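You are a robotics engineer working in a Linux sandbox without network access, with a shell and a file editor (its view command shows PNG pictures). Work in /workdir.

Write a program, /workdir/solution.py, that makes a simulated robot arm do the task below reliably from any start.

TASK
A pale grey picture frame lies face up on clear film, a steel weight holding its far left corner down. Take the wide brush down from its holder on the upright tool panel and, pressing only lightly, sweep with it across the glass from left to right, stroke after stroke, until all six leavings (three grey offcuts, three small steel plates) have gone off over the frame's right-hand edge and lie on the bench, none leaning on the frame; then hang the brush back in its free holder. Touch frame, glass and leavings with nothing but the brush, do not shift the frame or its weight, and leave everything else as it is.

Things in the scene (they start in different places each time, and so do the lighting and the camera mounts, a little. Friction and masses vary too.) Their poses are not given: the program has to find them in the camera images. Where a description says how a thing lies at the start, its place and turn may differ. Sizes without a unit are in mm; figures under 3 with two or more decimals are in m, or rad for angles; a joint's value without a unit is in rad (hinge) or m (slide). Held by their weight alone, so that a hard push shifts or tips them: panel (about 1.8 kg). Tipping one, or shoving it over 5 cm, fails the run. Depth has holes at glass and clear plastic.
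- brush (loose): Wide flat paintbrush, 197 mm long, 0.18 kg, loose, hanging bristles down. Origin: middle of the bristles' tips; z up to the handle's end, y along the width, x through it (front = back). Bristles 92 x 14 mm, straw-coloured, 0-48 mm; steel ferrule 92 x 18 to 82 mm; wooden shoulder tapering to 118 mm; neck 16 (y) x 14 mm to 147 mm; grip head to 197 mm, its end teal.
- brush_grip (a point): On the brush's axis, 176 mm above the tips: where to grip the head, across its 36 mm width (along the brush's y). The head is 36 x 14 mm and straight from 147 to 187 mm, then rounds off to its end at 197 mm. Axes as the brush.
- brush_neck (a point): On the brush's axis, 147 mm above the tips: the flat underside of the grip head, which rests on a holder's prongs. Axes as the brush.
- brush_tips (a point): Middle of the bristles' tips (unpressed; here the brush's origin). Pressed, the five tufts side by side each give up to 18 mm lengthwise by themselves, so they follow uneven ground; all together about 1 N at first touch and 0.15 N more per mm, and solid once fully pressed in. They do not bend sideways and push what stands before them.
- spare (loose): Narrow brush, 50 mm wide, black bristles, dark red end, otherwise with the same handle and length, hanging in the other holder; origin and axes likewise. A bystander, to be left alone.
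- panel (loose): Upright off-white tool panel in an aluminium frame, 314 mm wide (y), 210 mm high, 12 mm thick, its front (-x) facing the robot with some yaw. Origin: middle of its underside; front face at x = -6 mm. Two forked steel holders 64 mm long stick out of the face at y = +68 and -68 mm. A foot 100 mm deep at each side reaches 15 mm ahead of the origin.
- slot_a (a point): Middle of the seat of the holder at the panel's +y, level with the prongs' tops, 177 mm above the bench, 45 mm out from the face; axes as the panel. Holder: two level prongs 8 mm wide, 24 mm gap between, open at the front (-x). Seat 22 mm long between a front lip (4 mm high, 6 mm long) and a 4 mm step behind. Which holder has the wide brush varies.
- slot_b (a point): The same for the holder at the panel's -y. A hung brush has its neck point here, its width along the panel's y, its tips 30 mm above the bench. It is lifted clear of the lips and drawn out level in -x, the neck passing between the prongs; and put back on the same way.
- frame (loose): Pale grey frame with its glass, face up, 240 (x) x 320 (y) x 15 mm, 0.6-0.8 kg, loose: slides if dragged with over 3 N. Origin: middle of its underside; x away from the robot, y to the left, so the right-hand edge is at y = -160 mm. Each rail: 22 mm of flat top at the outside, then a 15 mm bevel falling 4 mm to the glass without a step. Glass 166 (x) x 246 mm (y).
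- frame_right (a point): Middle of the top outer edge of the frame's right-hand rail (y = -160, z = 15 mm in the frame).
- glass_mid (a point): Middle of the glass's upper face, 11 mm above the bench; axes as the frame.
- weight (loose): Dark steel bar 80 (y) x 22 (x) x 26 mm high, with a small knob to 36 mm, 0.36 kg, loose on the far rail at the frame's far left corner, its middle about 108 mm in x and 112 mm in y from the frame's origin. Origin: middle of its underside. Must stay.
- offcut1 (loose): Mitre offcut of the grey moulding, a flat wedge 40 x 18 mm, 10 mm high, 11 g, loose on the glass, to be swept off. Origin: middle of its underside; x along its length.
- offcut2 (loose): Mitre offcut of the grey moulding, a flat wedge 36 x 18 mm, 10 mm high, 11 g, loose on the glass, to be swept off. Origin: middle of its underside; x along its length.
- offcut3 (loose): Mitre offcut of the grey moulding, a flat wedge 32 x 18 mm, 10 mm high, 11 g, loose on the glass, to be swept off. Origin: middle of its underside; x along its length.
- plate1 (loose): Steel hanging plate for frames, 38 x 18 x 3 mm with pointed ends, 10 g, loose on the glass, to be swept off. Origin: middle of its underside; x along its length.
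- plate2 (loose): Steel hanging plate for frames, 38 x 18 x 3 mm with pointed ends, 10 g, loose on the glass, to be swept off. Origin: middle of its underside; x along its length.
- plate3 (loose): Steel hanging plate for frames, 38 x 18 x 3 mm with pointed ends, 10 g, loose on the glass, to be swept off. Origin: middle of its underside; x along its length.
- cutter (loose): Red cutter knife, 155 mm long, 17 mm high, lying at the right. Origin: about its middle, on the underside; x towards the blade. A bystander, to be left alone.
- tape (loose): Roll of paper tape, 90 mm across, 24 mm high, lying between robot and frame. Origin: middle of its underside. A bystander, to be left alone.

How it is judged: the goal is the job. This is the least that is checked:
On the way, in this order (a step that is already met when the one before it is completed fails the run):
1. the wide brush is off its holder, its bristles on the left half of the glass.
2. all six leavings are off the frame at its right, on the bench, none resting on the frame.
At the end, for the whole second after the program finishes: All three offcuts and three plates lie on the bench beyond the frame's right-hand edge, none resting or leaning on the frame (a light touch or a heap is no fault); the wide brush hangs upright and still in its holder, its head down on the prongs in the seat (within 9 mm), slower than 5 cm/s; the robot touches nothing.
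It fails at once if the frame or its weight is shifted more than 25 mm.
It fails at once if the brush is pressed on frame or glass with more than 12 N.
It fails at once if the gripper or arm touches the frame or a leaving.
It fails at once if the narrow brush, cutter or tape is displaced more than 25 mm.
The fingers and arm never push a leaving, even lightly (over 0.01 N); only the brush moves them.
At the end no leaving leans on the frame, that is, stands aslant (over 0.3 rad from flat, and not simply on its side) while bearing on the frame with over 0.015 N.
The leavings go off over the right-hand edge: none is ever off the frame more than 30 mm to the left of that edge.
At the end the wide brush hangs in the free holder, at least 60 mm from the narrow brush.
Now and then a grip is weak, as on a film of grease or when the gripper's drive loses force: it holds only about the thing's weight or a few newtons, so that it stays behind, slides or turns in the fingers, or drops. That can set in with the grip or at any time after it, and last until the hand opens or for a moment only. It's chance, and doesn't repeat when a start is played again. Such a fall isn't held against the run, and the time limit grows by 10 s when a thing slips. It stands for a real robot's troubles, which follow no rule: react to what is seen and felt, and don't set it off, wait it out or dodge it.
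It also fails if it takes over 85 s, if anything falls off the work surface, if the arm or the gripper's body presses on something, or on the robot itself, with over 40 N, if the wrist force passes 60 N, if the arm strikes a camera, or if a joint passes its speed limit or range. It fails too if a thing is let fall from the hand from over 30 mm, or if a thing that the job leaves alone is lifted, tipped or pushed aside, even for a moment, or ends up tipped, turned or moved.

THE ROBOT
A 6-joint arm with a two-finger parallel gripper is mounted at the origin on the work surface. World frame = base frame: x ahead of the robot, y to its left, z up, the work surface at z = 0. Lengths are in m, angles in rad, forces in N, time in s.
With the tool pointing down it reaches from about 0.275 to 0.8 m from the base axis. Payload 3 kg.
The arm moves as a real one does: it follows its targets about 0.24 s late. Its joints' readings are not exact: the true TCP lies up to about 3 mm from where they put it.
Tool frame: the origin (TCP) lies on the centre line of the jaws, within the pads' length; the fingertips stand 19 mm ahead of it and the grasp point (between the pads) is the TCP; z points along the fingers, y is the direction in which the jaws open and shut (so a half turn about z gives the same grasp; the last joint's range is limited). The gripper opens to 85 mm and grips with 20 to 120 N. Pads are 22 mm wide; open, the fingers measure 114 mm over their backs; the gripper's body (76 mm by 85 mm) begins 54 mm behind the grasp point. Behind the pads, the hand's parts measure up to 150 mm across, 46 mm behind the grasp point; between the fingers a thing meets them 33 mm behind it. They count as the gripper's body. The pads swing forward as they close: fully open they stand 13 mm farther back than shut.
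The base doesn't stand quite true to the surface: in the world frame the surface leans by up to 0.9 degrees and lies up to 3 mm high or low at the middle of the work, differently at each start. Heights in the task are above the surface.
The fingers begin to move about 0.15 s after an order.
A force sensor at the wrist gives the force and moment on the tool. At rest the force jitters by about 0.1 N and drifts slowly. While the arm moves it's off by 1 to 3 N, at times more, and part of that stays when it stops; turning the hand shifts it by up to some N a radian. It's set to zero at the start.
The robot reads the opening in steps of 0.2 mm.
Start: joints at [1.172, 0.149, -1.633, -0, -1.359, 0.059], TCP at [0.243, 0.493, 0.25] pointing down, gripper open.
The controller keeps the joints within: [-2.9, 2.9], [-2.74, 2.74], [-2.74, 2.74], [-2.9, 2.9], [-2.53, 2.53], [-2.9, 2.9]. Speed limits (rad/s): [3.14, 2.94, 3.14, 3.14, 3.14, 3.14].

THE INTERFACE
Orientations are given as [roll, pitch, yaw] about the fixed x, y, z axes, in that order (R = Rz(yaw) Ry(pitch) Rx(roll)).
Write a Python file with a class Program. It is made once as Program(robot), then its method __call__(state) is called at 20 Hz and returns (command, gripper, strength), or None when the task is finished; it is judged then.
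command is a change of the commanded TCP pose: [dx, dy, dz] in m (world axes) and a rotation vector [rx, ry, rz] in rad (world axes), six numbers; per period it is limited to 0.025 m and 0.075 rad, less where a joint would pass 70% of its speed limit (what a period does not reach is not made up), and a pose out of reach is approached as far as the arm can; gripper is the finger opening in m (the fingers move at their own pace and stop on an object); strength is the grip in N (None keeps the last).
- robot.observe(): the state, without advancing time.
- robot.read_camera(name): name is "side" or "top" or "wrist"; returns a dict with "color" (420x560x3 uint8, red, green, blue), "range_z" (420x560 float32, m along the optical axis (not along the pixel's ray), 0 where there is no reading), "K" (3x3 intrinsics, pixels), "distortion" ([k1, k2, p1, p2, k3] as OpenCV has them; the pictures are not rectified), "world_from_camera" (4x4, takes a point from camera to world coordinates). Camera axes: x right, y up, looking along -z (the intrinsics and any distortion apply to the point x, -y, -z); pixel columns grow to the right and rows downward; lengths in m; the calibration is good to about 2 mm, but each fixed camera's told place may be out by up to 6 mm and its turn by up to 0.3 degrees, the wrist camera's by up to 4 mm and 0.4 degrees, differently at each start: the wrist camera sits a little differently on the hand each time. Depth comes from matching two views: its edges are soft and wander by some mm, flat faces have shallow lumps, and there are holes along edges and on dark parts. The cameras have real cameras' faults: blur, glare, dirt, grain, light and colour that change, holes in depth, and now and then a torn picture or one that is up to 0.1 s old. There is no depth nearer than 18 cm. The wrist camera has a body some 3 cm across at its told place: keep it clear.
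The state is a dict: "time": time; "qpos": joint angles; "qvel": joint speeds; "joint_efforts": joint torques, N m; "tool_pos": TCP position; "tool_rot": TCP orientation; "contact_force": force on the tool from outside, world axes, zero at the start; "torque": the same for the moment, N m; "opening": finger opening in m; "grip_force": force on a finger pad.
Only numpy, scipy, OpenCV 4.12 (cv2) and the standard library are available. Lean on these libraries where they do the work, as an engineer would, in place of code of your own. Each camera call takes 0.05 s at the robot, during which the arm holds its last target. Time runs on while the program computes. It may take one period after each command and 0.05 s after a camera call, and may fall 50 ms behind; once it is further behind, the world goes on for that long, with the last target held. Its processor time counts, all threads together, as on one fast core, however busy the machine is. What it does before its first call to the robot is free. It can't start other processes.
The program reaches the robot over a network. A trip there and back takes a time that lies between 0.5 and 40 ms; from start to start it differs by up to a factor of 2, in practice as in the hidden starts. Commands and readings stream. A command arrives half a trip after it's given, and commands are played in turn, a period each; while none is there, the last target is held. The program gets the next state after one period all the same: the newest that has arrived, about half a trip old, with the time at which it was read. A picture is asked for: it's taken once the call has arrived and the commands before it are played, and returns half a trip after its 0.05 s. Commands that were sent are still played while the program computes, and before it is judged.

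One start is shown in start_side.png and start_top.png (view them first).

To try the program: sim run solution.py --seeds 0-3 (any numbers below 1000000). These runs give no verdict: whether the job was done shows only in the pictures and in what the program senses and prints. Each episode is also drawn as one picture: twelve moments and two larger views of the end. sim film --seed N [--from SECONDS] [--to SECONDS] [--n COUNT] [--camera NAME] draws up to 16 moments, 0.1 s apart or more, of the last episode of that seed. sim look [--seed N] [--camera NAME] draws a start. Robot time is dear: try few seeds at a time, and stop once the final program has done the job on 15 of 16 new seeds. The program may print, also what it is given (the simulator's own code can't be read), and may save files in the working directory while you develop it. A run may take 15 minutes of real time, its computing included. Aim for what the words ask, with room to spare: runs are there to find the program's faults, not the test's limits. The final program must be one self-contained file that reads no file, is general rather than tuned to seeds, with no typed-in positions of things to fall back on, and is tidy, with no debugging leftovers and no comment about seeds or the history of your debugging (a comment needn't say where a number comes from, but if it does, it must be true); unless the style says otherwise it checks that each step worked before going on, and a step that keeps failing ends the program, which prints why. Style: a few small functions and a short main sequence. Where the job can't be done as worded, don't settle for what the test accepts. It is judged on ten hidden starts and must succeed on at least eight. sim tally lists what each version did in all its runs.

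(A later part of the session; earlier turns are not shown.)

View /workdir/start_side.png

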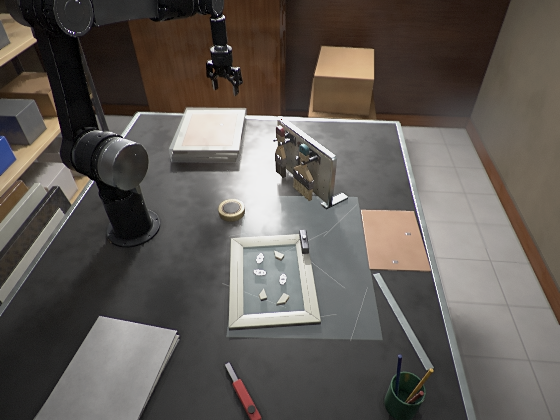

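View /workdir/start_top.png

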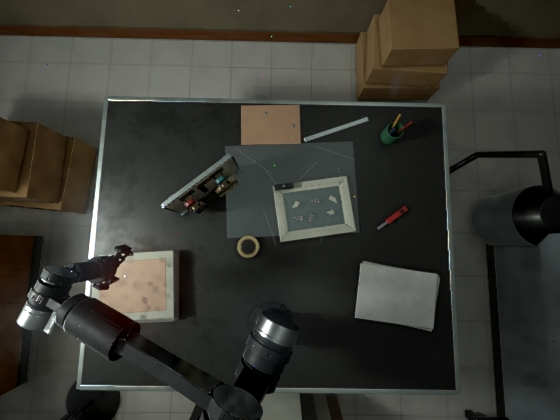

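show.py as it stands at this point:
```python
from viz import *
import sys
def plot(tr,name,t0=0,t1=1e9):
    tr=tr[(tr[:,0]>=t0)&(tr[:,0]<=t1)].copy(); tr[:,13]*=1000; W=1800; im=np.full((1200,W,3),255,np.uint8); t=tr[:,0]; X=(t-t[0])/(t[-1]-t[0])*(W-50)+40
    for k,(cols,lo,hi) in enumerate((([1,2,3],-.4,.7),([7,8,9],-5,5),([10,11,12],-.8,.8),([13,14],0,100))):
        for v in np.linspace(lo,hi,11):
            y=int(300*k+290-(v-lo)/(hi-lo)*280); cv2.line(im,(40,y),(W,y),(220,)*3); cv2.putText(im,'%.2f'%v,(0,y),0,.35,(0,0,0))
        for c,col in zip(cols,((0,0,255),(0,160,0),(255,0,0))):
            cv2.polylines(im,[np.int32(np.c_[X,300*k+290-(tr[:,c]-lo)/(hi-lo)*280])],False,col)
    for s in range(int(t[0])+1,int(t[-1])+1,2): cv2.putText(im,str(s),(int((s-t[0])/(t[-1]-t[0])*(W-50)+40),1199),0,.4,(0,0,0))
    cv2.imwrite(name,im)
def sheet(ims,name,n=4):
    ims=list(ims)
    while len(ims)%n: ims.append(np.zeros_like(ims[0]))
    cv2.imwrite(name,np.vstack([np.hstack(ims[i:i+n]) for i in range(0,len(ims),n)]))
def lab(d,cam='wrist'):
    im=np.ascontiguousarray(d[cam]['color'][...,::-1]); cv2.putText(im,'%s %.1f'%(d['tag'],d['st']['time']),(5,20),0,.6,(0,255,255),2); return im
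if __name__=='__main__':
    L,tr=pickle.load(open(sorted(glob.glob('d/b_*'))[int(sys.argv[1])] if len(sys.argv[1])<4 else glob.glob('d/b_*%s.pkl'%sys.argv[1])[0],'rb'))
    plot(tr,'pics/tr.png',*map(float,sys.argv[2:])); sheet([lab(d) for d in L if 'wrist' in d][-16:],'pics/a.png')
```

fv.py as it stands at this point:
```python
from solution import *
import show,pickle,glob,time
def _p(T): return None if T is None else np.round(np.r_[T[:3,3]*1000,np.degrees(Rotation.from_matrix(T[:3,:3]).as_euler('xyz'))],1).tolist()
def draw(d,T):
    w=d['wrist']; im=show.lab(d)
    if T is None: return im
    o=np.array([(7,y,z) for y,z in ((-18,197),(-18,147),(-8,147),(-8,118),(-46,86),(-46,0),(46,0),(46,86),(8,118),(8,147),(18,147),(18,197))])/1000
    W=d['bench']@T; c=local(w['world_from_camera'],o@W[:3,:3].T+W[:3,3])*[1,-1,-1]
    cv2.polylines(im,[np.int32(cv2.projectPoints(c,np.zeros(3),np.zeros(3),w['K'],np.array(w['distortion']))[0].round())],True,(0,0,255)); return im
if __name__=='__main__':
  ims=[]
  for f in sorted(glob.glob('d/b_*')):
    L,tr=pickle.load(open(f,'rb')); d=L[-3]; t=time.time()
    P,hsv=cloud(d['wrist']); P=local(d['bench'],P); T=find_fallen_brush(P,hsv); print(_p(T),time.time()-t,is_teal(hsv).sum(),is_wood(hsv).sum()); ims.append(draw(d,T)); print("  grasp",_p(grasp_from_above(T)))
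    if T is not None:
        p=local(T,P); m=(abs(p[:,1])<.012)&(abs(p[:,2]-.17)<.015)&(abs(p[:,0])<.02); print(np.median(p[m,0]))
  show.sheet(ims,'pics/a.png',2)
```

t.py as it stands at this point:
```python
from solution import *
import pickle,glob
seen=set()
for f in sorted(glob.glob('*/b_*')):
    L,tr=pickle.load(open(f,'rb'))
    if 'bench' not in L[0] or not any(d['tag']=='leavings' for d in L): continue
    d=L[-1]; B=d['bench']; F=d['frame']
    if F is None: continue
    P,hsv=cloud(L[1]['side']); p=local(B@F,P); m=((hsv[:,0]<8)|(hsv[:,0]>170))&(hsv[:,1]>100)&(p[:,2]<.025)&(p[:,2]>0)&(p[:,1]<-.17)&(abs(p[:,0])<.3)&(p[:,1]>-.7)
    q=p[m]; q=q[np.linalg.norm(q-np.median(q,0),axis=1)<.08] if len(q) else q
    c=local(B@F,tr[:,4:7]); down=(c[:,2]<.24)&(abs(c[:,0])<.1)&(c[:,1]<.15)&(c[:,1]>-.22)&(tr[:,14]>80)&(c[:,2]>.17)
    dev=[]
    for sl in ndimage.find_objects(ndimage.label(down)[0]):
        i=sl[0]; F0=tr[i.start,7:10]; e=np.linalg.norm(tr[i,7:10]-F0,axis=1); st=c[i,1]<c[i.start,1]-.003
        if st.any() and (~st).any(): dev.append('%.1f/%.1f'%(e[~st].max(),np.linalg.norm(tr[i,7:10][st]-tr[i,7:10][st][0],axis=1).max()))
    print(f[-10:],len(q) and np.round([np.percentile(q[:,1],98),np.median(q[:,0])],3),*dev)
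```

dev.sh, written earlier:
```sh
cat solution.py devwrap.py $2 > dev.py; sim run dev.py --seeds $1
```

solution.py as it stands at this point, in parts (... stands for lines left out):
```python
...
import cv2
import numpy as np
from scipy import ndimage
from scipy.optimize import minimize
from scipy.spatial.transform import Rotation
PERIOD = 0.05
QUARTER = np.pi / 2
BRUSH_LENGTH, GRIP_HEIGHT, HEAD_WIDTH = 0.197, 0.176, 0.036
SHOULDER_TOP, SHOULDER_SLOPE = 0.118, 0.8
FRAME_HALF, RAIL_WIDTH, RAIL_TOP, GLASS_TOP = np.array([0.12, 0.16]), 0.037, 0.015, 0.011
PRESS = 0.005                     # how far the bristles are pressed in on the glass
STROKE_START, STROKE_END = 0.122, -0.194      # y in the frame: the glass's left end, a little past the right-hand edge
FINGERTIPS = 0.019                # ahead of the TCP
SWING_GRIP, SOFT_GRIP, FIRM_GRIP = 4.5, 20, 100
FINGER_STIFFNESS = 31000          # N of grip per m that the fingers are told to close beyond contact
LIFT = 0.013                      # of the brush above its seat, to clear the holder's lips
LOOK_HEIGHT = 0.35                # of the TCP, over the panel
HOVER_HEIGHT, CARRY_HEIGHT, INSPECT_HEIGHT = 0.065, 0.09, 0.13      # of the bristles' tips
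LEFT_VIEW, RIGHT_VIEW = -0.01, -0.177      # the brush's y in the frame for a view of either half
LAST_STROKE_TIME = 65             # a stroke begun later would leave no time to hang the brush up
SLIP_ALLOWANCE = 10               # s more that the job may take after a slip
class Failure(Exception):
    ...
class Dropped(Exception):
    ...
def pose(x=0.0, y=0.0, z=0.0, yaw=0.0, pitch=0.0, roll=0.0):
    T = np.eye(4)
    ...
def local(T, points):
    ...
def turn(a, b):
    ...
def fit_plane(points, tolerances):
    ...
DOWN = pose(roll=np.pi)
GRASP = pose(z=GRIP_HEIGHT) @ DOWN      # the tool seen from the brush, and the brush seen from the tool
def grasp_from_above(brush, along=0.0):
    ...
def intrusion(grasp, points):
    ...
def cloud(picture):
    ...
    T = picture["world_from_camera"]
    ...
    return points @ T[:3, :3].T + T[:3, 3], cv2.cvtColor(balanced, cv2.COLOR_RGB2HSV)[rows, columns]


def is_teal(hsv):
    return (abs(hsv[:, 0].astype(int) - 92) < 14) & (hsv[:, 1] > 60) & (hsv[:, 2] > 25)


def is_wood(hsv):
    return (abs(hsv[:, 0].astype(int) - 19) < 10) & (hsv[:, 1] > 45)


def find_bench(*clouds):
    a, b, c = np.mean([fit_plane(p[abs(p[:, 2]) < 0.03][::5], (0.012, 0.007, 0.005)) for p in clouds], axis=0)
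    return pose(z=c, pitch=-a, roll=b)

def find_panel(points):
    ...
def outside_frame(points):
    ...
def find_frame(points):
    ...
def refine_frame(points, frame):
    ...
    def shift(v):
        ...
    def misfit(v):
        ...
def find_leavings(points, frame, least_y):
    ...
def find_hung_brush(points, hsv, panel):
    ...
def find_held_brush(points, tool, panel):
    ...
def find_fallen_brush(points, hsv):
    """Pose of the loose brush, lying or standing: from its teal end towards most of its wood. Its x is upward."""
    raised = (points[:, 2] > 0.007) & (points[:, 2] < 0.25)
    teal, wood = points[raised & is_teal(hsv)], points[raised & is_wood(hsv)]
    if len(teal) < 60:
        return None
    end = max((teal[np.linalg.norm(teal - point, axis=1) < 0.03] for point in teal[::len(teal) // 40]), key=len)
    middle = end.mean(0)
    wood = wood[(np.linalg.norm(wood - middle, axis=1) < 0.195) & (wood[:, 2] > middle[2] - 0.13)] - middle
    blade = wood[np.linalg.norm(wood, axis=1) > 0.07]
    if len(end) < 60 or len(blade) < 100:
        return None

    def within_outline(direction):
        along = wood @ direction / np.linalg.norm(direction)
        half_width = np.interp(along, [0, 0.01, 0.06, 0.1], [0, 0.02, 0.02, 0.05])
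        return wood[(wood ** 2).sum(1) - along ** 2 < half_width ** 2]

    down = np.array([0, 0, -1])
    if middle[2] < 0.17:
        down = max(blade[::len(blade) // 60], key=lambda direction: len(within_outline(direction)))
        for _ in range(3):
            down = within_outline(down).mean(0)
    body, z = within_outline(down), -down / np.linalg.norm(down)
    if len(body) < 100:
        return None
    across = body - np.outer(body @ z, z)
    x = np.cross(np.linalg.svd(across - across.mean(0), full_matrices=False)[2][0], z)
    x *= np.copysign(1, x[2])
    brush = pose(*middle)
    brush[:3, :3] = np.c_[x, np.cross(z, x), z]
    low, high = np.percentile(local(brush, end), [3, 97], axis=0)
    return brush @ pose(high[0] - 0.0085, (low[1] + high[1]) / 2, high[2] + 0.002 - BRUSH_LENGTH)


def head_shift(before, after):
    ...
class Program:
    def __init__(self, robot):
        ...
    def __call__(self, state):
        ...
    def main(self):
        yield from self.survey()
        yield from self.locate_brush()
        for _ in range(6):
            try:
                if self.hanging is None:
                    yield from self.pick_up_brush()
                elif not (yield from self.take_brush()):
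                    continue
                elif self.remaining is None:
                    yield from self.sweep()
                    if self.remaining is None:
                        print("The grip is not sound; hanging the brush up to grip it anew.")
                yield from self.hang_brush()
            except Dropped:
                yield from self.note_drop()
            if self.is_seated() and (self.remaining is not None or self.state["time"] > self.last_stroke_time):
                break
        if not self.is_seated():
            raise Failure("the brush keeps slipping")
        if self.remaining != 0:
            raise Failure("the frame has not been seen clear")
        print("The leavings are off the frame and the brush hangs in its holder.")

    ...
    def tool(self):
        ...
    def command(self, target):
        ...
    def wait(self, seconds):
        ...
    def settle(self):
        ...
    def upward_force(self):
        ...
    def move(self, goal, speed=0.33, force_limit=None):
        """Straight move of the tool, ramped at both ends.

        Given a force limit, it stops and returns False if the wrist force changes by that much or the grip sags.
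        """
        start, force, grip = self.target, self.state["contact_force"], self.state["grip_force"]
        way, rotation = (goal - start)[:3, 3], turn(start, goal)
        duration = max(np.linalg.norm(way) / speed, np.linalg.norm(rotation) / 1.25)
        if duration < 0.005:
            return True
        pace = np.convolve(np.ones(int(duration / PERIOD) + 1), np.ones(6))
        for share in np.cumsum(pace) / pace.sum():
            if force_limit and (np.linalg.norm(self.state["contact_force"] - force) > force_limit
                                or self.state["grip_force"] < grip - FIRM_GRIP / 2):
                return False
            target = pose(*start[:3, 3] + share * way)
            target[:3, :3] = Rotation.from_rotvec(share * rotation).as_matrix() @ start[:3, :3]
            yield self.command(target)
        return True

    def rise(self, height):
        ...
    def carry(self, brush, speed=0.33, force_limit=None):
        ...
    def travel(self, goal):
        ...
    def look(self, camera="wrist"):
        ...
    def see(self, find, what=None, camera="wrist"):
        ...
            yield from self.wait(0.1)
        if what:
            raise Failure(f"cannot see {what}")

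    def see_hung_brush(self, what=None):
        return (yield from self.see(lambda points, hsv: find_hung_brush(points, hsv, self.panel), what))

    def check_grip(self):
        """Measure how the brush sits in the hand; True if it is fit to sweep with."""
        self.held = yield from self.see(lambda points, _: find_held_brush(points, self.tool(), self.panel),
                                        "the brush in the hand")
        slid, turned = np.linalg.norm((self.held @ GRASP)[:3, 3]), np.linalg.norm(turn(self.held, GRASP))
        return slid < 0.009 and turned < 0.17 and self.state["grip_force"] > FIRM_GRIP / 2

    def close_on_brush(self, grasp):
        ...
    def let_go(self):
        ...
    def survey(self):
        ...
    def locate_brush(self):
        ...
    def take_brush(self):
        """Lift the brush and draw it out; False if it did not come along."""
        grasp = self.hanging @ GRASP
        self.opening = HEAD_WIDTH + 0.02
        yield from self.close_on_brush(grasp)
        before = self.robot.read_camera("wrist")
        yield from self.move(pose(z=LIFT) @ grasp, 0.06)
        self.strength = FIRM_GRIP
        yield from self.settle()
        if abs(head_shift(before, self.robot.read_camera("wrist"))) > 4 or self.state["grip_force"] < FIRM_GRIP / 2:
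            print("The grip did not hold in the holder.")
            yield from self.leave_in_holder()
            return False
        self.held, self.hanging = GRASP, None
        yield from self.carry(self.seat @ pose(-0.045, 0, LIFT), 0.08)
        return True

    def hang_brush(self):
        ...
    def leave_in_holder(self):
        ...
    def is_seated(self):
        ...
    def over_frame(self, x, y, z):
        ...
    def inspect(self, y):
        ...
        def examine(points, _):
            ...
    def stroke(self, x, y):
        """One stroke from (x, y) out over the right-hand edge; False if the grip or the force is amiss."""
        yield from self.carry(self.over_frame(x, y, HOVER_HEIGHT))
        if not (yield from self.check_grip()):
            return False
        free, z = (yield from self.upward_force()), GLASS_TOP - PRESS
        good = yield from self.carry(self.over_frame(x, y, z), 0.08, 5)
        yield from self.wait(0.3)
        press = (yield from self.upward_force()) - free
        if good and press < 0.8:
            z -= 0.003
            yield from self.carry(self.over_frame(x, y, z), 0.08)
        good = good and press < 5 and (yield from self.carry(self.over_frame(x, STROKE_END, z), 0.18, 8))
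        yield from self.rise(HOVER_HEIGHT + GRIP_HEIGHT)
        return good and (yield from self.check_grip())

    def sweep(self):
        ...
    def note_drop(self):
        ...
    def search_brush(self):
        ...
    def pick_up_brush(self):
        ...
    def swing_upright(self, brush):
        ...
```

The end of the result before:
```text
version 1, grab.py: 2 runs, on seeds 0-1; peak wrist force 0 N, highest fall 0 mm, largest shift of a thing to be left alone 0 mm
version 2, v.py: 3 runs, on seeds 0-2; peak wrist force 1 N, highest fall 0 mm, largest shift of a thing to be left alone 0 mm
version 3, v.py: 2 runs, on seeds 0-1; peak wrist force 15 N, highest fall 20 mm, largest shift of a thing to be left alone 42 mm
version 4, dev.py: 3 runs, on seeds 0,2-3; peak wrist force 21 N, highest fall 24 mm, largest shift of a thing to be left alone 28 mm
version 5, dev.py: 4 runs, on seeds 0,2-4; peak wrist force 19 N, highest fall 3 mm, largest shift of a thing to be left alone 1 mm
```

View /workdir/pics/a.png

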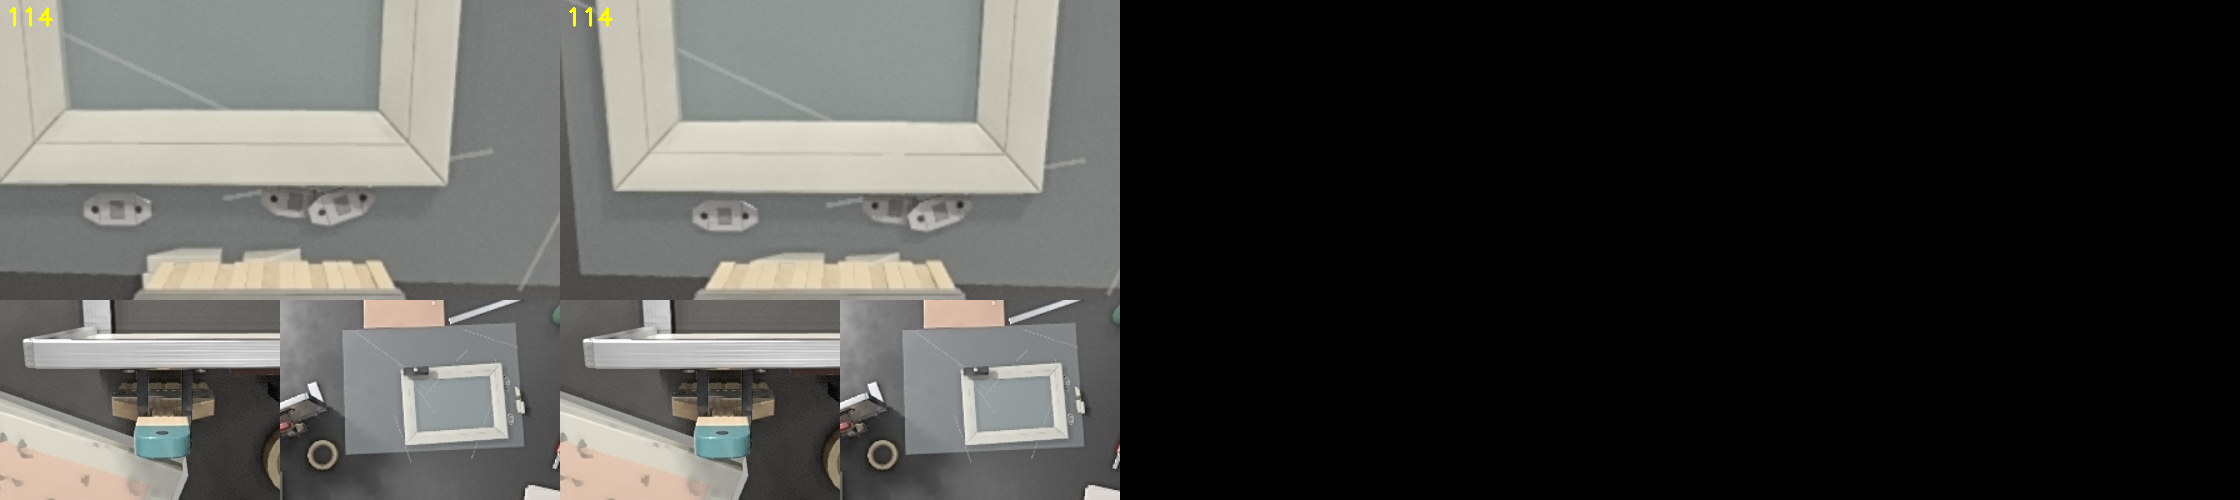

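```bash
cd /workdir; (echo "TIMES=[17.0]"; cat drop.py) > h.py; bash dev.sh 120 h.py | grep -v "refine\|held_brush"; (echo "TIMES=[8.75]"; cat drop.py) > h.py; bash dev.sh 121 h.py | grep -v "refine\|held_brush"; sim tally | tail -3
```

```text
seed 120: ran (27.32 s, 0.07 s of it while the program computed)
  peaks (forces smoothed over 0.04 s; joint_speed as a share of its limit): {'wrist_N': 4.5, 'joint_speed': 0.48}
  printed:
    2.6 find_hung_brush [484.2, 473.4, 36.5, 0.0, 0.0, 27.9]
    4.7 find_hung_brush [486.1, 475.8, 35.7, 0.0, 0.0, 27.7]
    test drop at 17.0
    12.5 find_leavings [[-54, -28, -34, 12], [-28, 64, -10, 80], [16, 44, 34, 66], [22, -30, 48, 8]]
    The grip is not sound; hanging the brush up to grip it anew.
    The brush has dropped.
    21.3 find_fallen_brush None
    21.5 find_fallen_brush None
    21.6 find_fallen_brush None
    21.8 find_fallen_brush None
    23.2 find_fallen_brush None
    23.3 find_fallen_brush None
    23.5 find_fallen_brush None
    23.7 find_fallen_brush None
    25.3 find_fallen_brush None
    25.5 find_fallen_brush None
    25.7 find_fallen_brush None
    25.8 find_fallen_brush None
    Stopped: cannot find the dropped brush
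    /workdir/d/b_1799216143811.pkl
seed 120 drawn, picture: /workdir/pics/film_51_120.png
1 run
seed 121: ran (43.29 s, 0.07 s of it while the program computed)
  peaks (forces smoothed over 0.04 s; joint_speed as a share of its limit): {'wrist_N': 4.91, 'joint_speed': 0.5}
  printed:
    2.9 find_hung_brush [605.7, 262.9, 33.0, 0.0, 0.0, 32.2]
    5.1 find_hung_brush [610.7, 256.5, 33.3, 0.0, 0.0, 32.1]
    test drop at 8.75
    The brush has dropped.
    11.4 find_hung_brush [605.6, 256.7, 33.3, 0.0, 0.0, 32.5]
    18.6 find_leavings [[-40, -18, -12, 18], [-40, 54, -6, 88], [10, 64, 40, 88], [14, -14, 42, 20]]
    32.8 find_leavings []
    34.3 find_leavings []
    41.9 find_hung_brush [604.4, 257.9, 33.4, 0.0, 0.0, 32.1]
    The leavings are off the frame and the brush hangs in its holder.
    /workdir/d/b_1799216209054.pkl
seed 121 drawn, picture: /workdir/pics/film_52_121.png
1 run
version 12, solution.py as it stands: 16 runs, on seeds 100-115; peak wrist force 5 N, highest fall 6 mm, largest shift of a thing to be left alone 1 mm
version 13, dev.py: 1 runs, on seeds 120; peak wrist force 4 N, highest fall 2 mm, largest shift of a thing to be left alone 0 mm
version 14, dev.py: 1 runs, on seeds 121; peak wrist force 5 N, highest fall 4 mm, largest shift of a thing to be left alone 1 mm
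```

```bash
cd /workdir; python3 - <<'E'
from show import *
import solution as S
L,tr=pickle.load(open(glob.glob('d/b_*143811*')[0],'rb'))
W=[d for d in L if d['tag']=='fallen_brush']; ims=[]
for i in (0,4,8):
    d=W[i]; w=d['wrist']; P,hsv=S.cloud(w); P=S.local(d['bench'],P); r,c=np.nonzero(w['range_z']); m=np.zeros((420,560,3),np.uint8); m[r,c]=60
    t=S.is_teal(hsv); wd=S.is_wood(hsv); m[r[t],c[t]]=(255,255,0); m[r[wd],c[wd]]=(0,160,255); ims+=[lab(d),m,hmap(cloud(w),0,.2)]
    print(t.sum(),np.median(P[t],0) if t.any() else None)
sheet(ims,'pics/a.png',3)
E
```

View /workdir/pics/a.png

```text
521 [ 0.60715403 -0.35343611  0.01624338]
6 [ 0.59000385 -0.34420042  0.01094041]
467 [ 0.60732699 -0.35342856  0.01599715]
```

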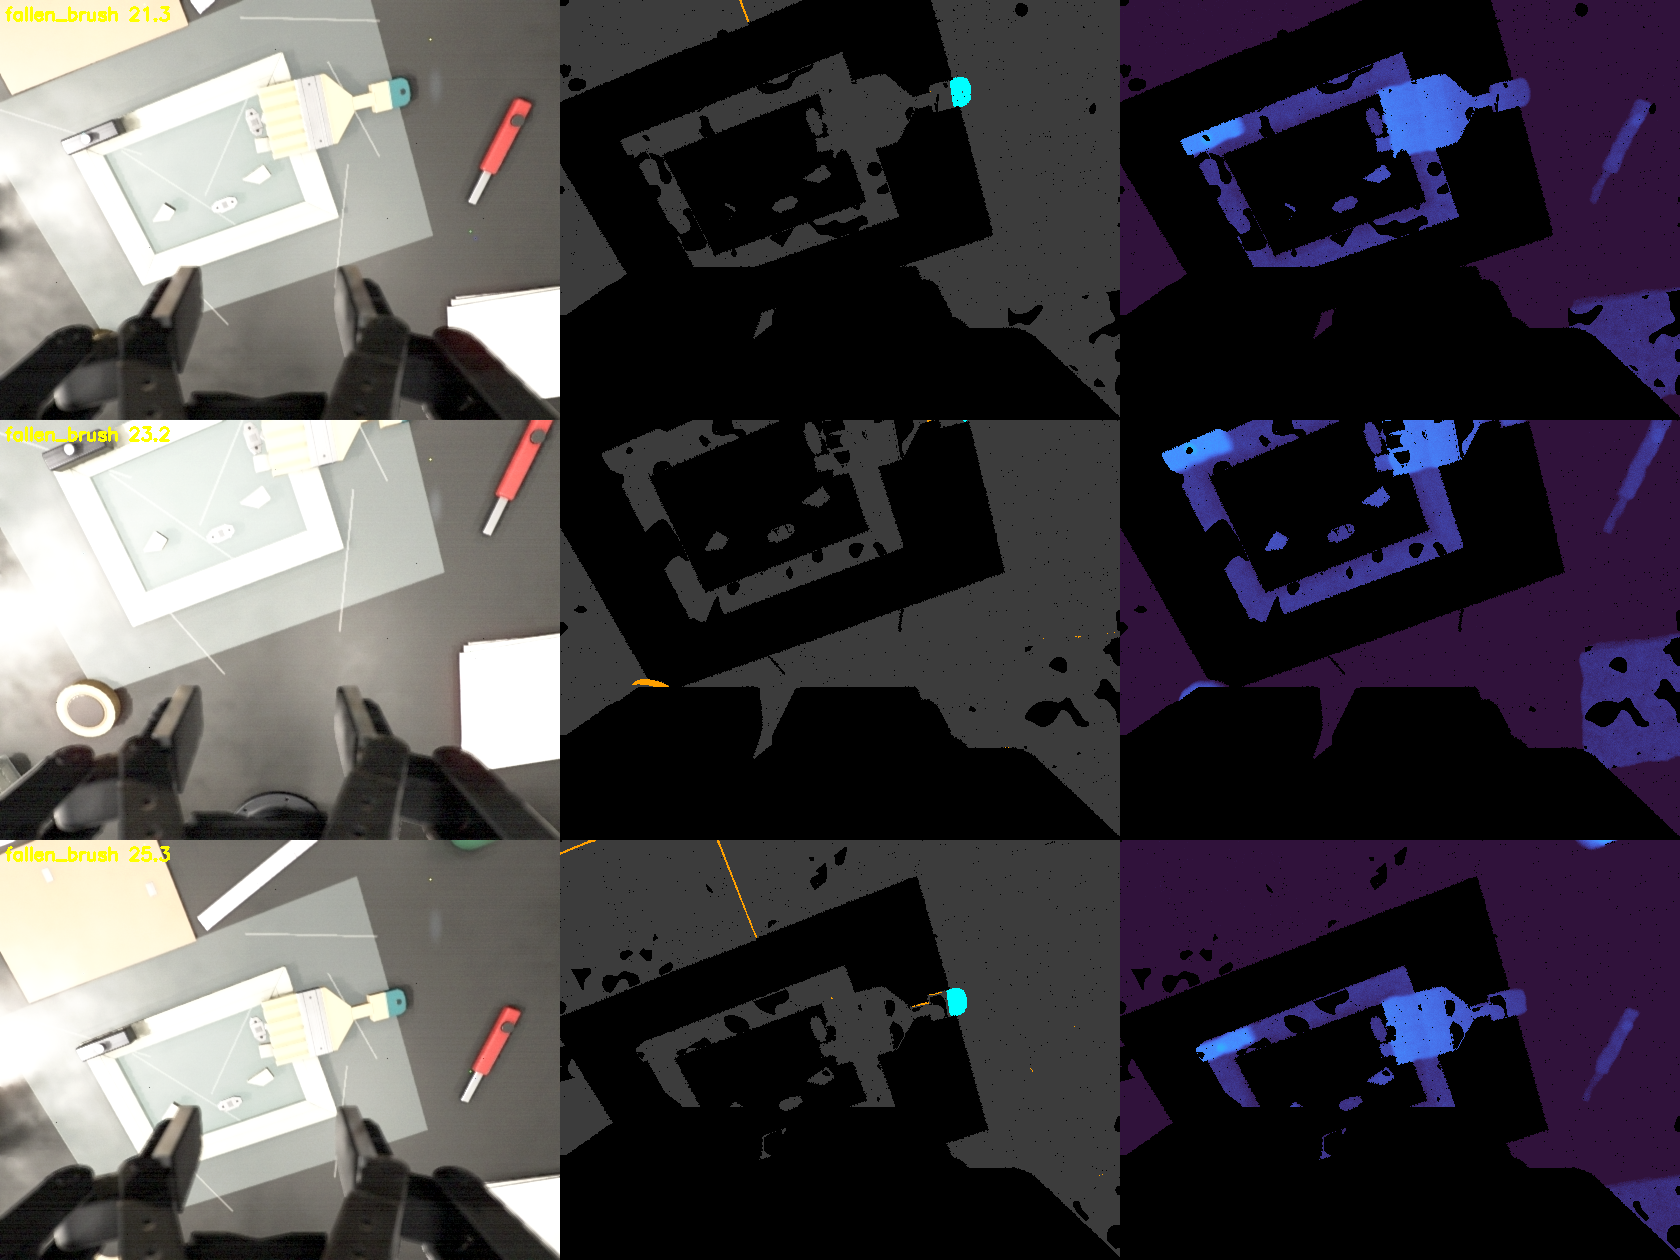

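```bash
cd /workdir; python3 - <<'E'
s=open('solution.py').read()
s=s.replace('''def is_wood(hsv):
    return (abs(hsv[:, 0].astype(int) - 19) < 10) & (hsv[:, 1] > 45)
''','''def is_wood(hsv, near_head):
    """Warm colours nearly as strong as those round the brush's head, since bright light washes the wood out."""
    warm = abs(hsv[:, 0].astype(int) - 22) < 14
    sample = hsv[warm & near_head, 1]
    return warm & (hsv[:, 1] > (0.6 * np.percentile(sample, 85) if len(sample) else 255))
''')
s=s.replace('''    teal, wood = points[raised & is_teal(hsv)], points[raised & is_wood(hsv)]
''','''    teal = points[raised & is_teal(hsv)]
''')
s=s.replace('''    wood = wood[(np.linalg.norm(wood - middle, axis=1) < 0.195) & (wood[:, 2] > middle[2] - 0.13)] - middle
''','''    distance = np.linalg.norm(points - middle, axis=1)
    in_range = raised & (distance < 0.195) & (points[:, 2] > middle[2] - 0.13)
    wood = points[in_range & is_wood(hsv, in_range & (distance < 0.045))] - middle
''')
s=s.replace("return warm & (hsv[:, 1] > (0.6","return warm & (hsv[:, 1] > (0.6")
open('solution.py','w').write(s)
E
cat > t.py <<'E'
from fv import *
ims=[]
for f in sorted(glob.glob('*/b_*')):
    L,tr=pickle.load(open(f,'rb'))
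    if 'bench' not in L[0]: continue
    W=[d for d in L if d['tag']=='fallen_brush']
    if f.startswith('fall'): W=[L[-3]]
    last=-9
    for d in W:
        if d['st']['time']-last<1.2: continue
        last=d['st']['time']; P,hsv=cloud(d['wrist']); T=find_fallen_brush(local(d['bench'],P),hsv); im=draw(d,T)
        if T is None: cv2.putText(im,'NONE',(5,60),0,1,(0,0,255),2)
        ims.append(cv2.resize(im[:330],(373,220),interpolation=cv2.INTER_AREA))
show.sheet(ims,'pics/a.png',6); print(len(ims))
E
python3 t.py
```

View /workdir/pics/a.png

```text
31
```

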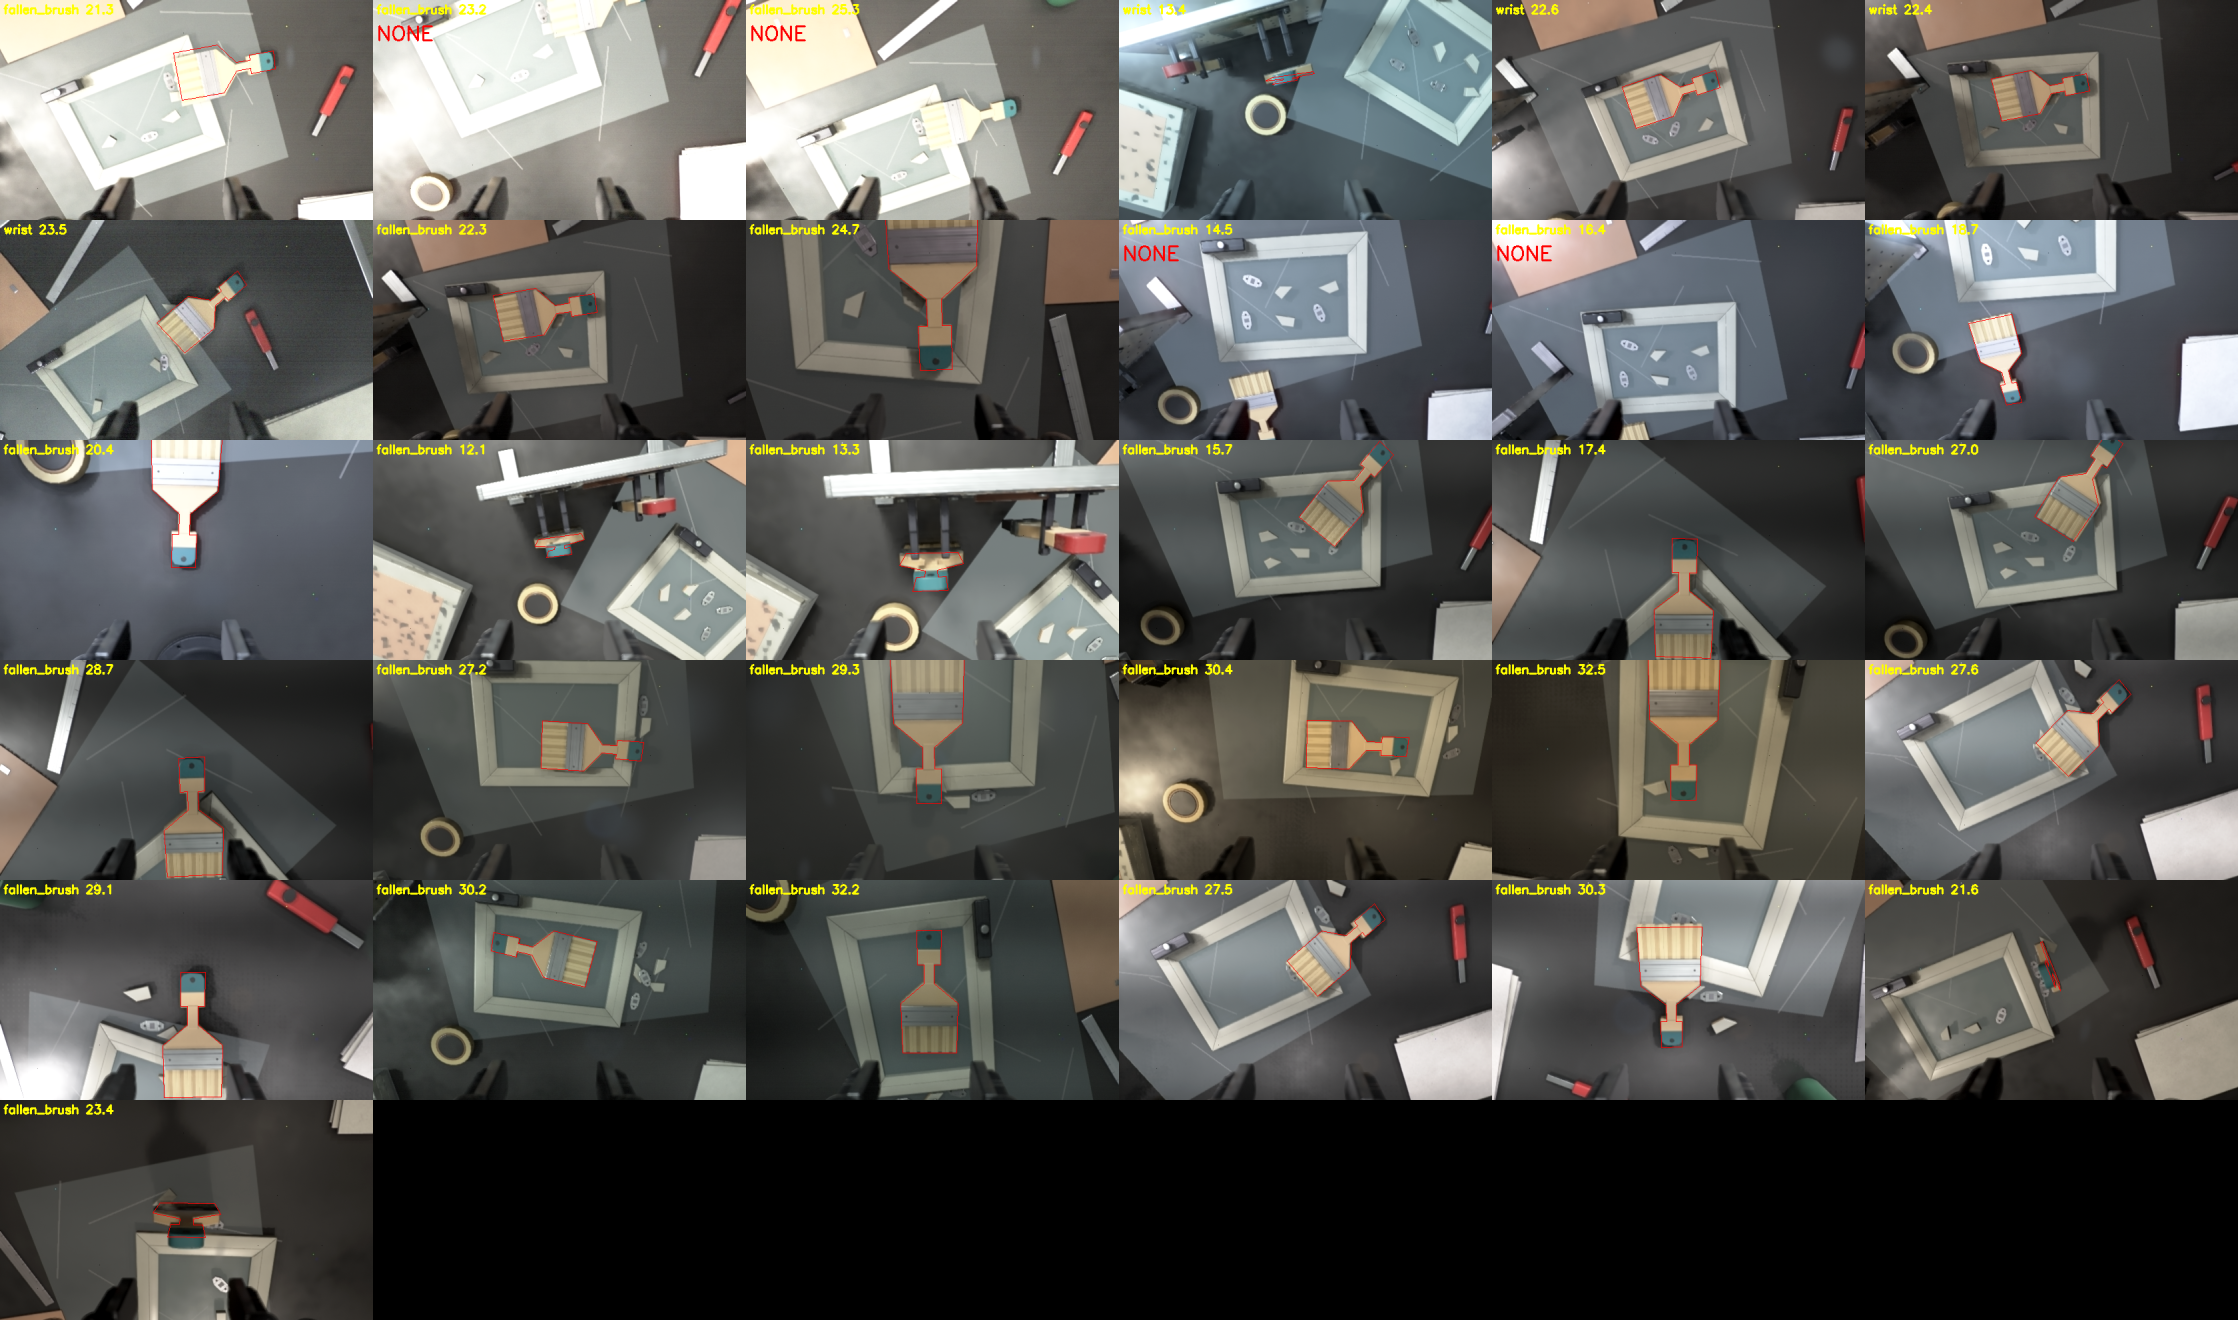

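```bash
cd /workdir; cat > t.py <<'E'
from fv import *
import solution as S
def mk(pc,k):
    def w(hsv,near):
        warm=abs(hsv[:,0].astype(int)-22)<14; s=hsv[warm&near,1]; return warm&(hsv[:,1]>(k*np.percentile(s,pc) if len(s) else 255))
    return w
res=[]
for f in sorted(glob.glob('*/b_*')):
    L,tr=pickle.load(open(f,'rb'))
    if 'bench' not in L[0]: continue
    for d in ([L[-3]] if f.startswith('fall') else [d for d in L if d['tag']=='fallen_brush']):
        P,hsv=cloud(d['wrist']); P=local(d['bench'],P); Ts=[]
        for pc,k in ((85,.6),(75,.6),(65,.6),(75,.5)):
            S.is_wood=mk(pc,k); Ts.append(S.find_fallen_brush(P,hsv))
        ref=next((T for T in Ts if T is not None),None)
        if ref is not None: res.append([np.nan if T is None else np.degrees(np.linalg.norm(turn(T,ref))) for T in Ts])
res=np.array(res); print(len(res),np.isnan(res).sum(0),np.sort(np.nan_to_num(res),0)[-3:].round(1))
E
python3 t.py
```

```text
34 [3 0 0 0] [[ 0.   0.4  5.1  4.8]
 [ 0.   0.4  5.1  4.9]
 [ 0.   8.3 13.7 13.4]]
```

```bash
cd /workdir; sed -i 's/np.percentile(sample, 85)/np.percentile(sample, 75)/' solution.py; mv d/b_* old/; (echo "TIMES=[17.0]"; cat drop.py) > h.py; bash dev.sh 120,122 h.py | grep -v "refine\|held_brush\|drawn"
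```

```text
seed 120: ran (54.24 s, 0.07 s of it while the program computed)
  peaks (forces smoothed over 0.04 s; joint_speed as a share of its limit): {'wrist_N': 6.68, 'joint_speed': 0.48}
  printed:
    2.6 find_hung_brush [484.2, 473.4, 36.5, 0.0, 0.0, 27.9]
    4.7 find_hung_brush [486.1, 475.8, 35.7, 0.0, 0.0, 27.7]
    test drop at 17.0
    The grip did not hold in the holder.
    10.3 find_hung_brush [486.9, 475.5, 35.7, 0.0, 0.0, 27.7]
    The grip did not hold in the holder.
    15.8 find_hung_brush [486.6, 476.4, 35.8, 0.0, 0.0, 27.7]
    The grip did not hold in the holder.
    21.3 find_hung_brush [485.7, 477.1, 35.7, 0.0, 0.0, 27.6]
    29.1 find_leavings [[-54, -26, -34, 12], [-34, 72, -8, 94], [6, 32, 34, 68], [22, -28, 48, 8]]
    43.2 find_leavings []
    44.7 find_leavings []
    52.9 find_hung_brush [485.1, 474.2, 35.7, 0.0, 0.0, 27.6]
    The leavings are off the frame and the brush hangs in its holder.
    /workdir/d/b_1799216355661.pkl
seed 122: ran (95.36 s, 0.08 s of it while the program computed)
  peaks (forces smoothed over 0.04 s; joint_speed as a share of its limit): {'wrist_N': 4.58, 'joint_speed': 0.51}
  printed:
    2.7 find_hung_brush [417.1, 295.3, 30.0, 0.0, 0.0, 29.2]
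    4.9 find_hung_brush [416.0, 295.0, 29.4, 0.0, 0.0, 29.2]
    test drop at 17.0
    12.7 find_leavings [[-46, -12, -16, 22], [-40, 46, -22, 86], [14, 6, 38, 42], [22, 72, 58, 98]]
    The grip is not sound; hanging the brush up to grip it anew.
    The brush has dropped.
    21.2 find_fallen_brush [584.8, -187.6, 37.0, 162.2, -80.7, -93.4]
    23.3 find_fallen_brush [582.6, -189.3, 36.5, 166.8, -80.9, -97.6]
    40.7 find_hung_brush [416.4, 296.9, 29.4, 0.0, 0.0, 29.2]
    48.4 find_leavings [[-48, -10, -16, 24], [-40, 46, -22, 86]]
    The grip is not sound; hanging the brush up to grip it anew.
    71.1 find_hung_brush [416.0, 296.6, 29.3, 0.0, 0.0, 29.3]
    78.8 find_leavings []
    86.3 find_leavings [[28, -158, 68, -140]]
    87.7 find_leavings []
    /workdir/d/b_1799216425472.pkl
2 run
```

```bash
cd /workdir; python3 - <<'E'
from show import *
from solution import head_shift,turn,GRASP
L,tr=pickle.load(open(glob.glob('d/b_*355661*')[0],'rb'))
W=[d for d in L if d['tag']=='wrist' and d['held'] is None and d['st']['opening']<.04]; ims=[]
for a,b in zip(W[::2],W[1::2]):
    m=(tr[:,0]>=a['st']['time']-.1)&(tr[:,0]<=b['st']['time']); print(a['st']['time'],head_shift(a['wrist'],b['wrist']),tr[m,14].round().tolist()); ims+=[lab(a),lab(b)]
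sheet(ims,'pics/a.png')
L,tr=pickle.load(open(glob.glob('d/b_*425472*')[0],'rb')); plot(tr,'pics/tr.png',40,95)
for d in L:
    if d['held'] is not None and d['st']['time']>45: print(round(d['st']['time'],1),d['tag'],((d['held']@GRASP)[:3,3]*1000).round(1),np.degrees(turn(GRASP,d['held']))[1].round(1),round(d['st']['grip_force']))
E
```

View /workdir/pics/a.png

```text
7.1667 -5 [25.0, 25.0, 25.0, 6.0, 5.0, 5.0, 5.0, 5.0, 5.0, 5.0, 5.0, 5.0, 5.0, 67.0, 102.0, 102.0, 102.0, 102.0, 102.0, 102.0, 102.0, 102.0, 102.0, 102.0]
12.675 0 [25.0, 25.0, 24.0, 24.0, 24.0, 24.0, 24.0, 24.0, 24.0, 24.0, 24.0, 24.0, 54.0, 54.0, 54.0, 54.0, 54.0, 54.0, 54.0, 54.0, 48.0, 47.0, 47.0]
18.175 -6 [24.0, 24.0, 24.0, 24.0, 24.0, 24.0, 24.0, 24.0, 24.0, 14.0, 11.0, 11.0, 11.0, 10.0, 10.0, 103.0, 102.0, 102.0, 102.0, 102.0, 102.0, 102.0, 102.0, 102.0]
23.725 0 [25.0, 25.0, 25.0, 25.0, 25.0, 25.0, 25.0, 25.0, 25.0, 25.0, 25.0, 25.0, 24.0, 101.0, 101.0, 101.0, 101.0, 101.0, 101.0, 101.0, 101.0, 102.0, 102.0, 102.0]
48.4 leavings [ 0. -0.  0.] 0.0 60
49.8 held_brush [ 0. -0.  0.] 0.0 60
54.7 held_brush [-0.2  0.4  0.6] 0.1 60
56.6 held_brush [0.6 0.3 3.8] 7.5 60
61.5 held_brush [0.6 0.4 4.1] 6.3 60
62.5 held_brush [1.5 0.3 6.1] 14.7 60
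65.9 held_brush [1.4 0.4 6.3] 14.8 60
78.8 leavings [ 0. -0.  0.] 0.0 103
80.2 held_brush [ 0. -0.  0.] 0.0 103
85.1 held_brush [-0.2  0.2  0.7] -0.1 104
86.3 leavings [-0.5  0.3  0.8] 0.3 104
87.7 leavings [-0.5  0.3  0.8] 0.3 103
87.7 held_brush [-0.5  0.3  0.8] 0.3 103
90.8 held_brush [-0.2  0.5  0.7] 0.3 103
```

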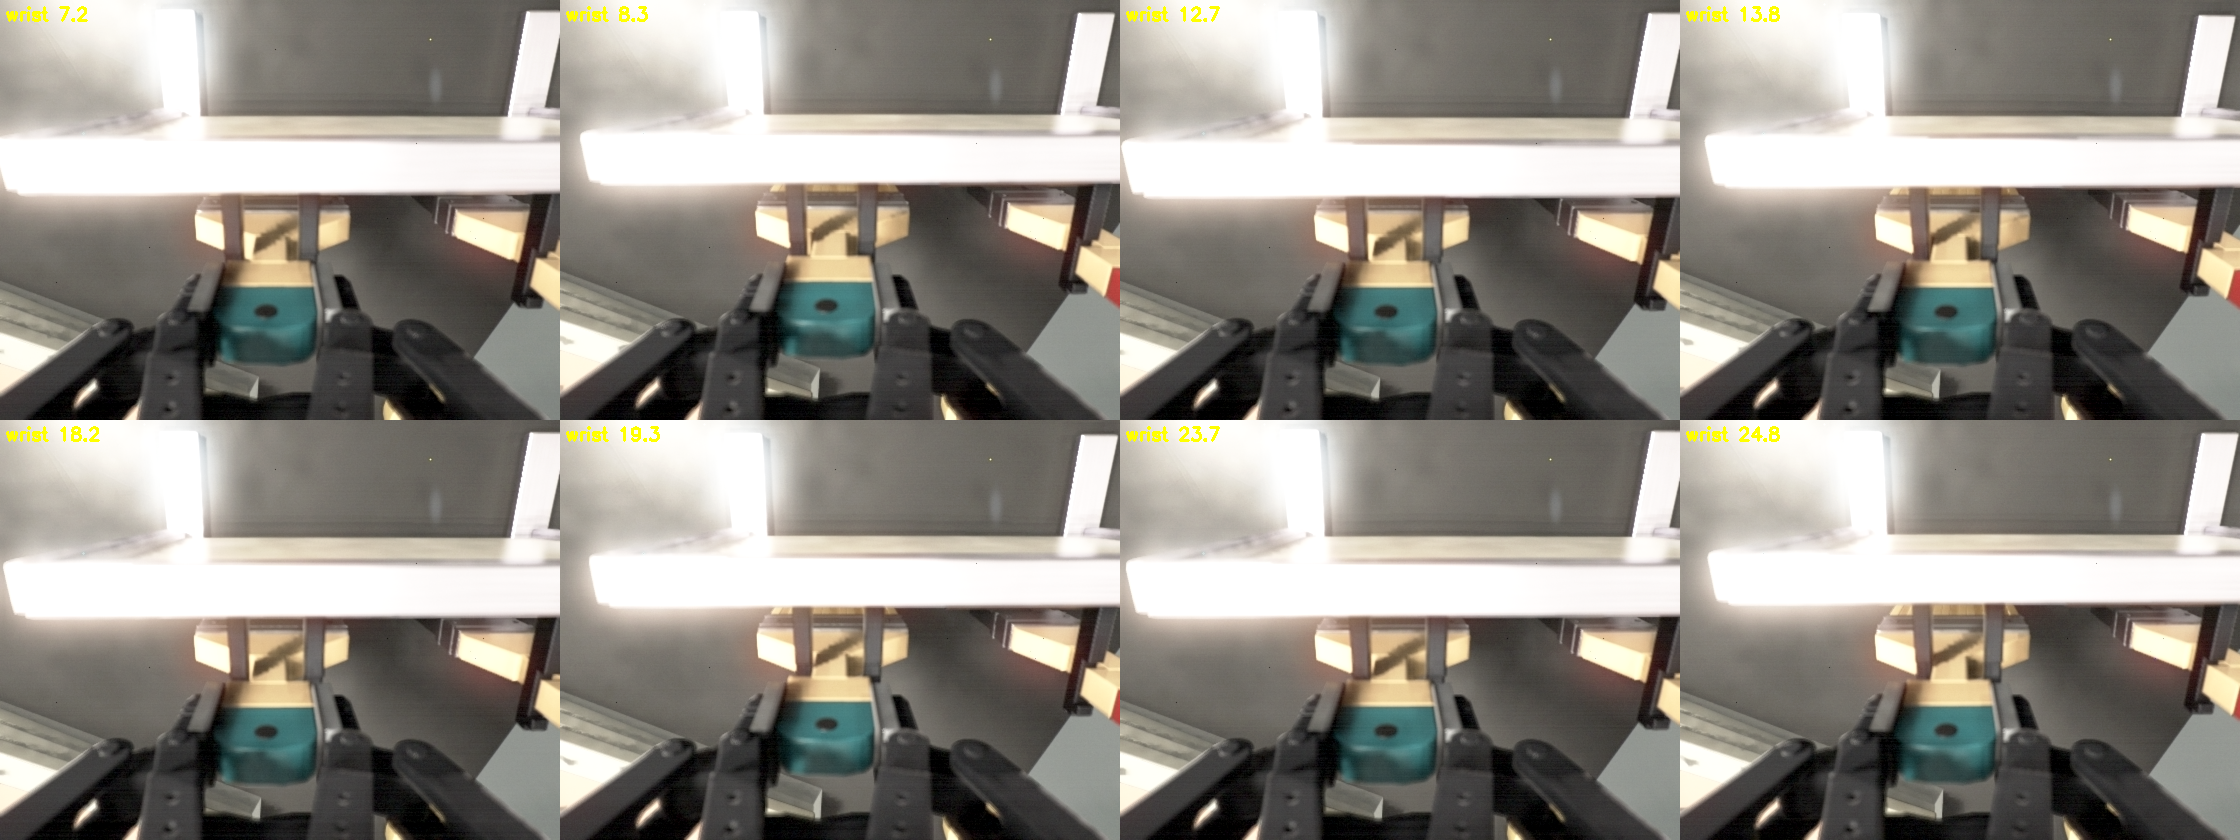

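```bash
cd /workdir; python3 - <<'E'
s=open('solution.py').read()
s=s.replace("FINGER_STIFFNESS = 31000","GRIP_SAG = 15                     # a loss of this many N marks a weak grip\nFINGER_STIFFNESS = 31000")
s=s.replace('grip - FIRM_GRIP / 2):','grip - GRIP_SAG):')
s=s.replace('''turned < 0.17 and self.state["grip_force"] > FIRM_GRIP / 2''','''turned < 0.17 and self.is_grip_firm()''')
s=s.replace('''> 4 or self.state["grip_force"] < FIRM_GRIP / 2:''','''> 4 or not self.is_grip_firm():''')
s=s.replace('''    def check_grip(self):''','''    def is_grip_firm(self):
        return self.state["grip_force"] > FIRM_GRIP - GRIP_SAG

    def check_grip(self):''')
s=s.replace("free, z = (yield from self.upward_force()), GLASS_TOP - PRESS","held, z = self.held, GLASS_TOP - PRESS\n        free = yield from self.upward_force()")
s=s.replace("        return good and (yield from self.check_grip())","        return good and (yield from self.check_grip()) and np.linalg.norm(turn(held, self.held)) < 0.07")
s=s.replace("for _ in range(6):\n            try","for _ in range(8):\n            try")
open('solution.py','w').write(s)
E
grep -n "FIRM_GRIP" solution.py; awk 'length>120' solution.py; mv d/b_* old/; bash dev.sh 120 h.py | grep -v "refine\|held_brush\|drawn"; sim run solution.py --seeds 200-205 | grep -v drawn
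```

```text
19:SWING_GRIP, SOFT_GRIP, FIRM_GRIP = 4.5, 20, 100
436:        return self.state["grip_force"] > FIRM_GRIP - GRIP_SAG
493:        self.strength = FIRM_GRIP
633:        self.opening, self.strength = 0.0, FIRM_GRIP
seed 120: ran (25.59 s, 0.07 s of it while the program computed)
  peaks (forces smoothed over 0.04 s; joint_speed as a share of its limit): {'wrist_N': 4.53, 'joint_speed': 0.48}
  printed:
    2.6 find_hung_brush [484.2, 473.4, 36.5, 0.0, 0.0, 27.9]
    4.7 find_hung_brush [486.1, 475.8, 35.7, 0.0, 0.0, 27.7]
    test drop at 17.0
    12.5 find_leavings [[-54, -28, -34, 12], [-26, 64, -10, 80], [16, 48, 34, 68], [24, -30, 48, 8]]
    The grip is not sound; hanging the brush up to grip it anew.
    The brush has dropped.
    21.3 find_fallen_brush [626.0, -174.2, 31.3, 149.2, -82.1, -64.3]
    23.6 find_fallen_brush None
    23.8 find_fallen_brush None
    23.9 find_fallen_brush None
    24.1 find_fallen_brush None
    Stopped: cannot see the dropped brush
    /workdir/d/b_1799216505426.pkl
1 run
seed 200: ran (36.01 s, 0.07 s of it while the program computed)
  peaks (forces smoothed over 0.04 s; joint_speed as a share of its limit): {'wrist_N': 3.97, 'joint_speed': 0.58}
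  printed:
    The leavings are off the frame and the brush hangs in its holder.
seed 201: ran (36.34 s, 0.1 s of it while the program computed)
  peaks (forces smoothed over 0.04 s; joint_speed as a share of its limit): {'wrist_N': 3.37, 'joint_speed': 0.57}
  printed:
    The leavings are off the frame and the brush hangs in its holder.
seed 202: ran (37.03 s, 0.08 s of it while the program computed)
  peaks (forces smoothed over 0.04 s; joint_speed as a share of its limit): {'wrist_N': 4.07, 'joint_speed': 0.56}
  printed:
    The leavings are off the frame and the brush hangs in its holder.
seed 203: ran (4.58 s, 0.11 s of it while the program computed)
  peaks (forces smoothed over 0.04 s; joint_speed as a share of its limit): {'wrist_N': 1.01, 'joint_speed': 0.52}
  printed:
    Stopped: cannot see the wide brush
seed 204: ran (36.63 s, 0.08 s of it while the program computed)
  peaks (forces smoothed over 0.04 s; joint_speed as a share of its limit): {'wrist_N': 4.2, 'joint_speed': 0.49}
  printed:
    The leavings are off the frame and the brush hangs in its holder.
seed 205: ran (38.01 s, 0.07 s of it while the program computed)
  peaks (forces smoothed over 0.04 s; joint_speed as a share of its limit): {'wrist_N': 4.87, 'joint_speed': 0.43}
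  printed:
    The leavings are off the frame and the brush hangs in its holder.
6 run
```

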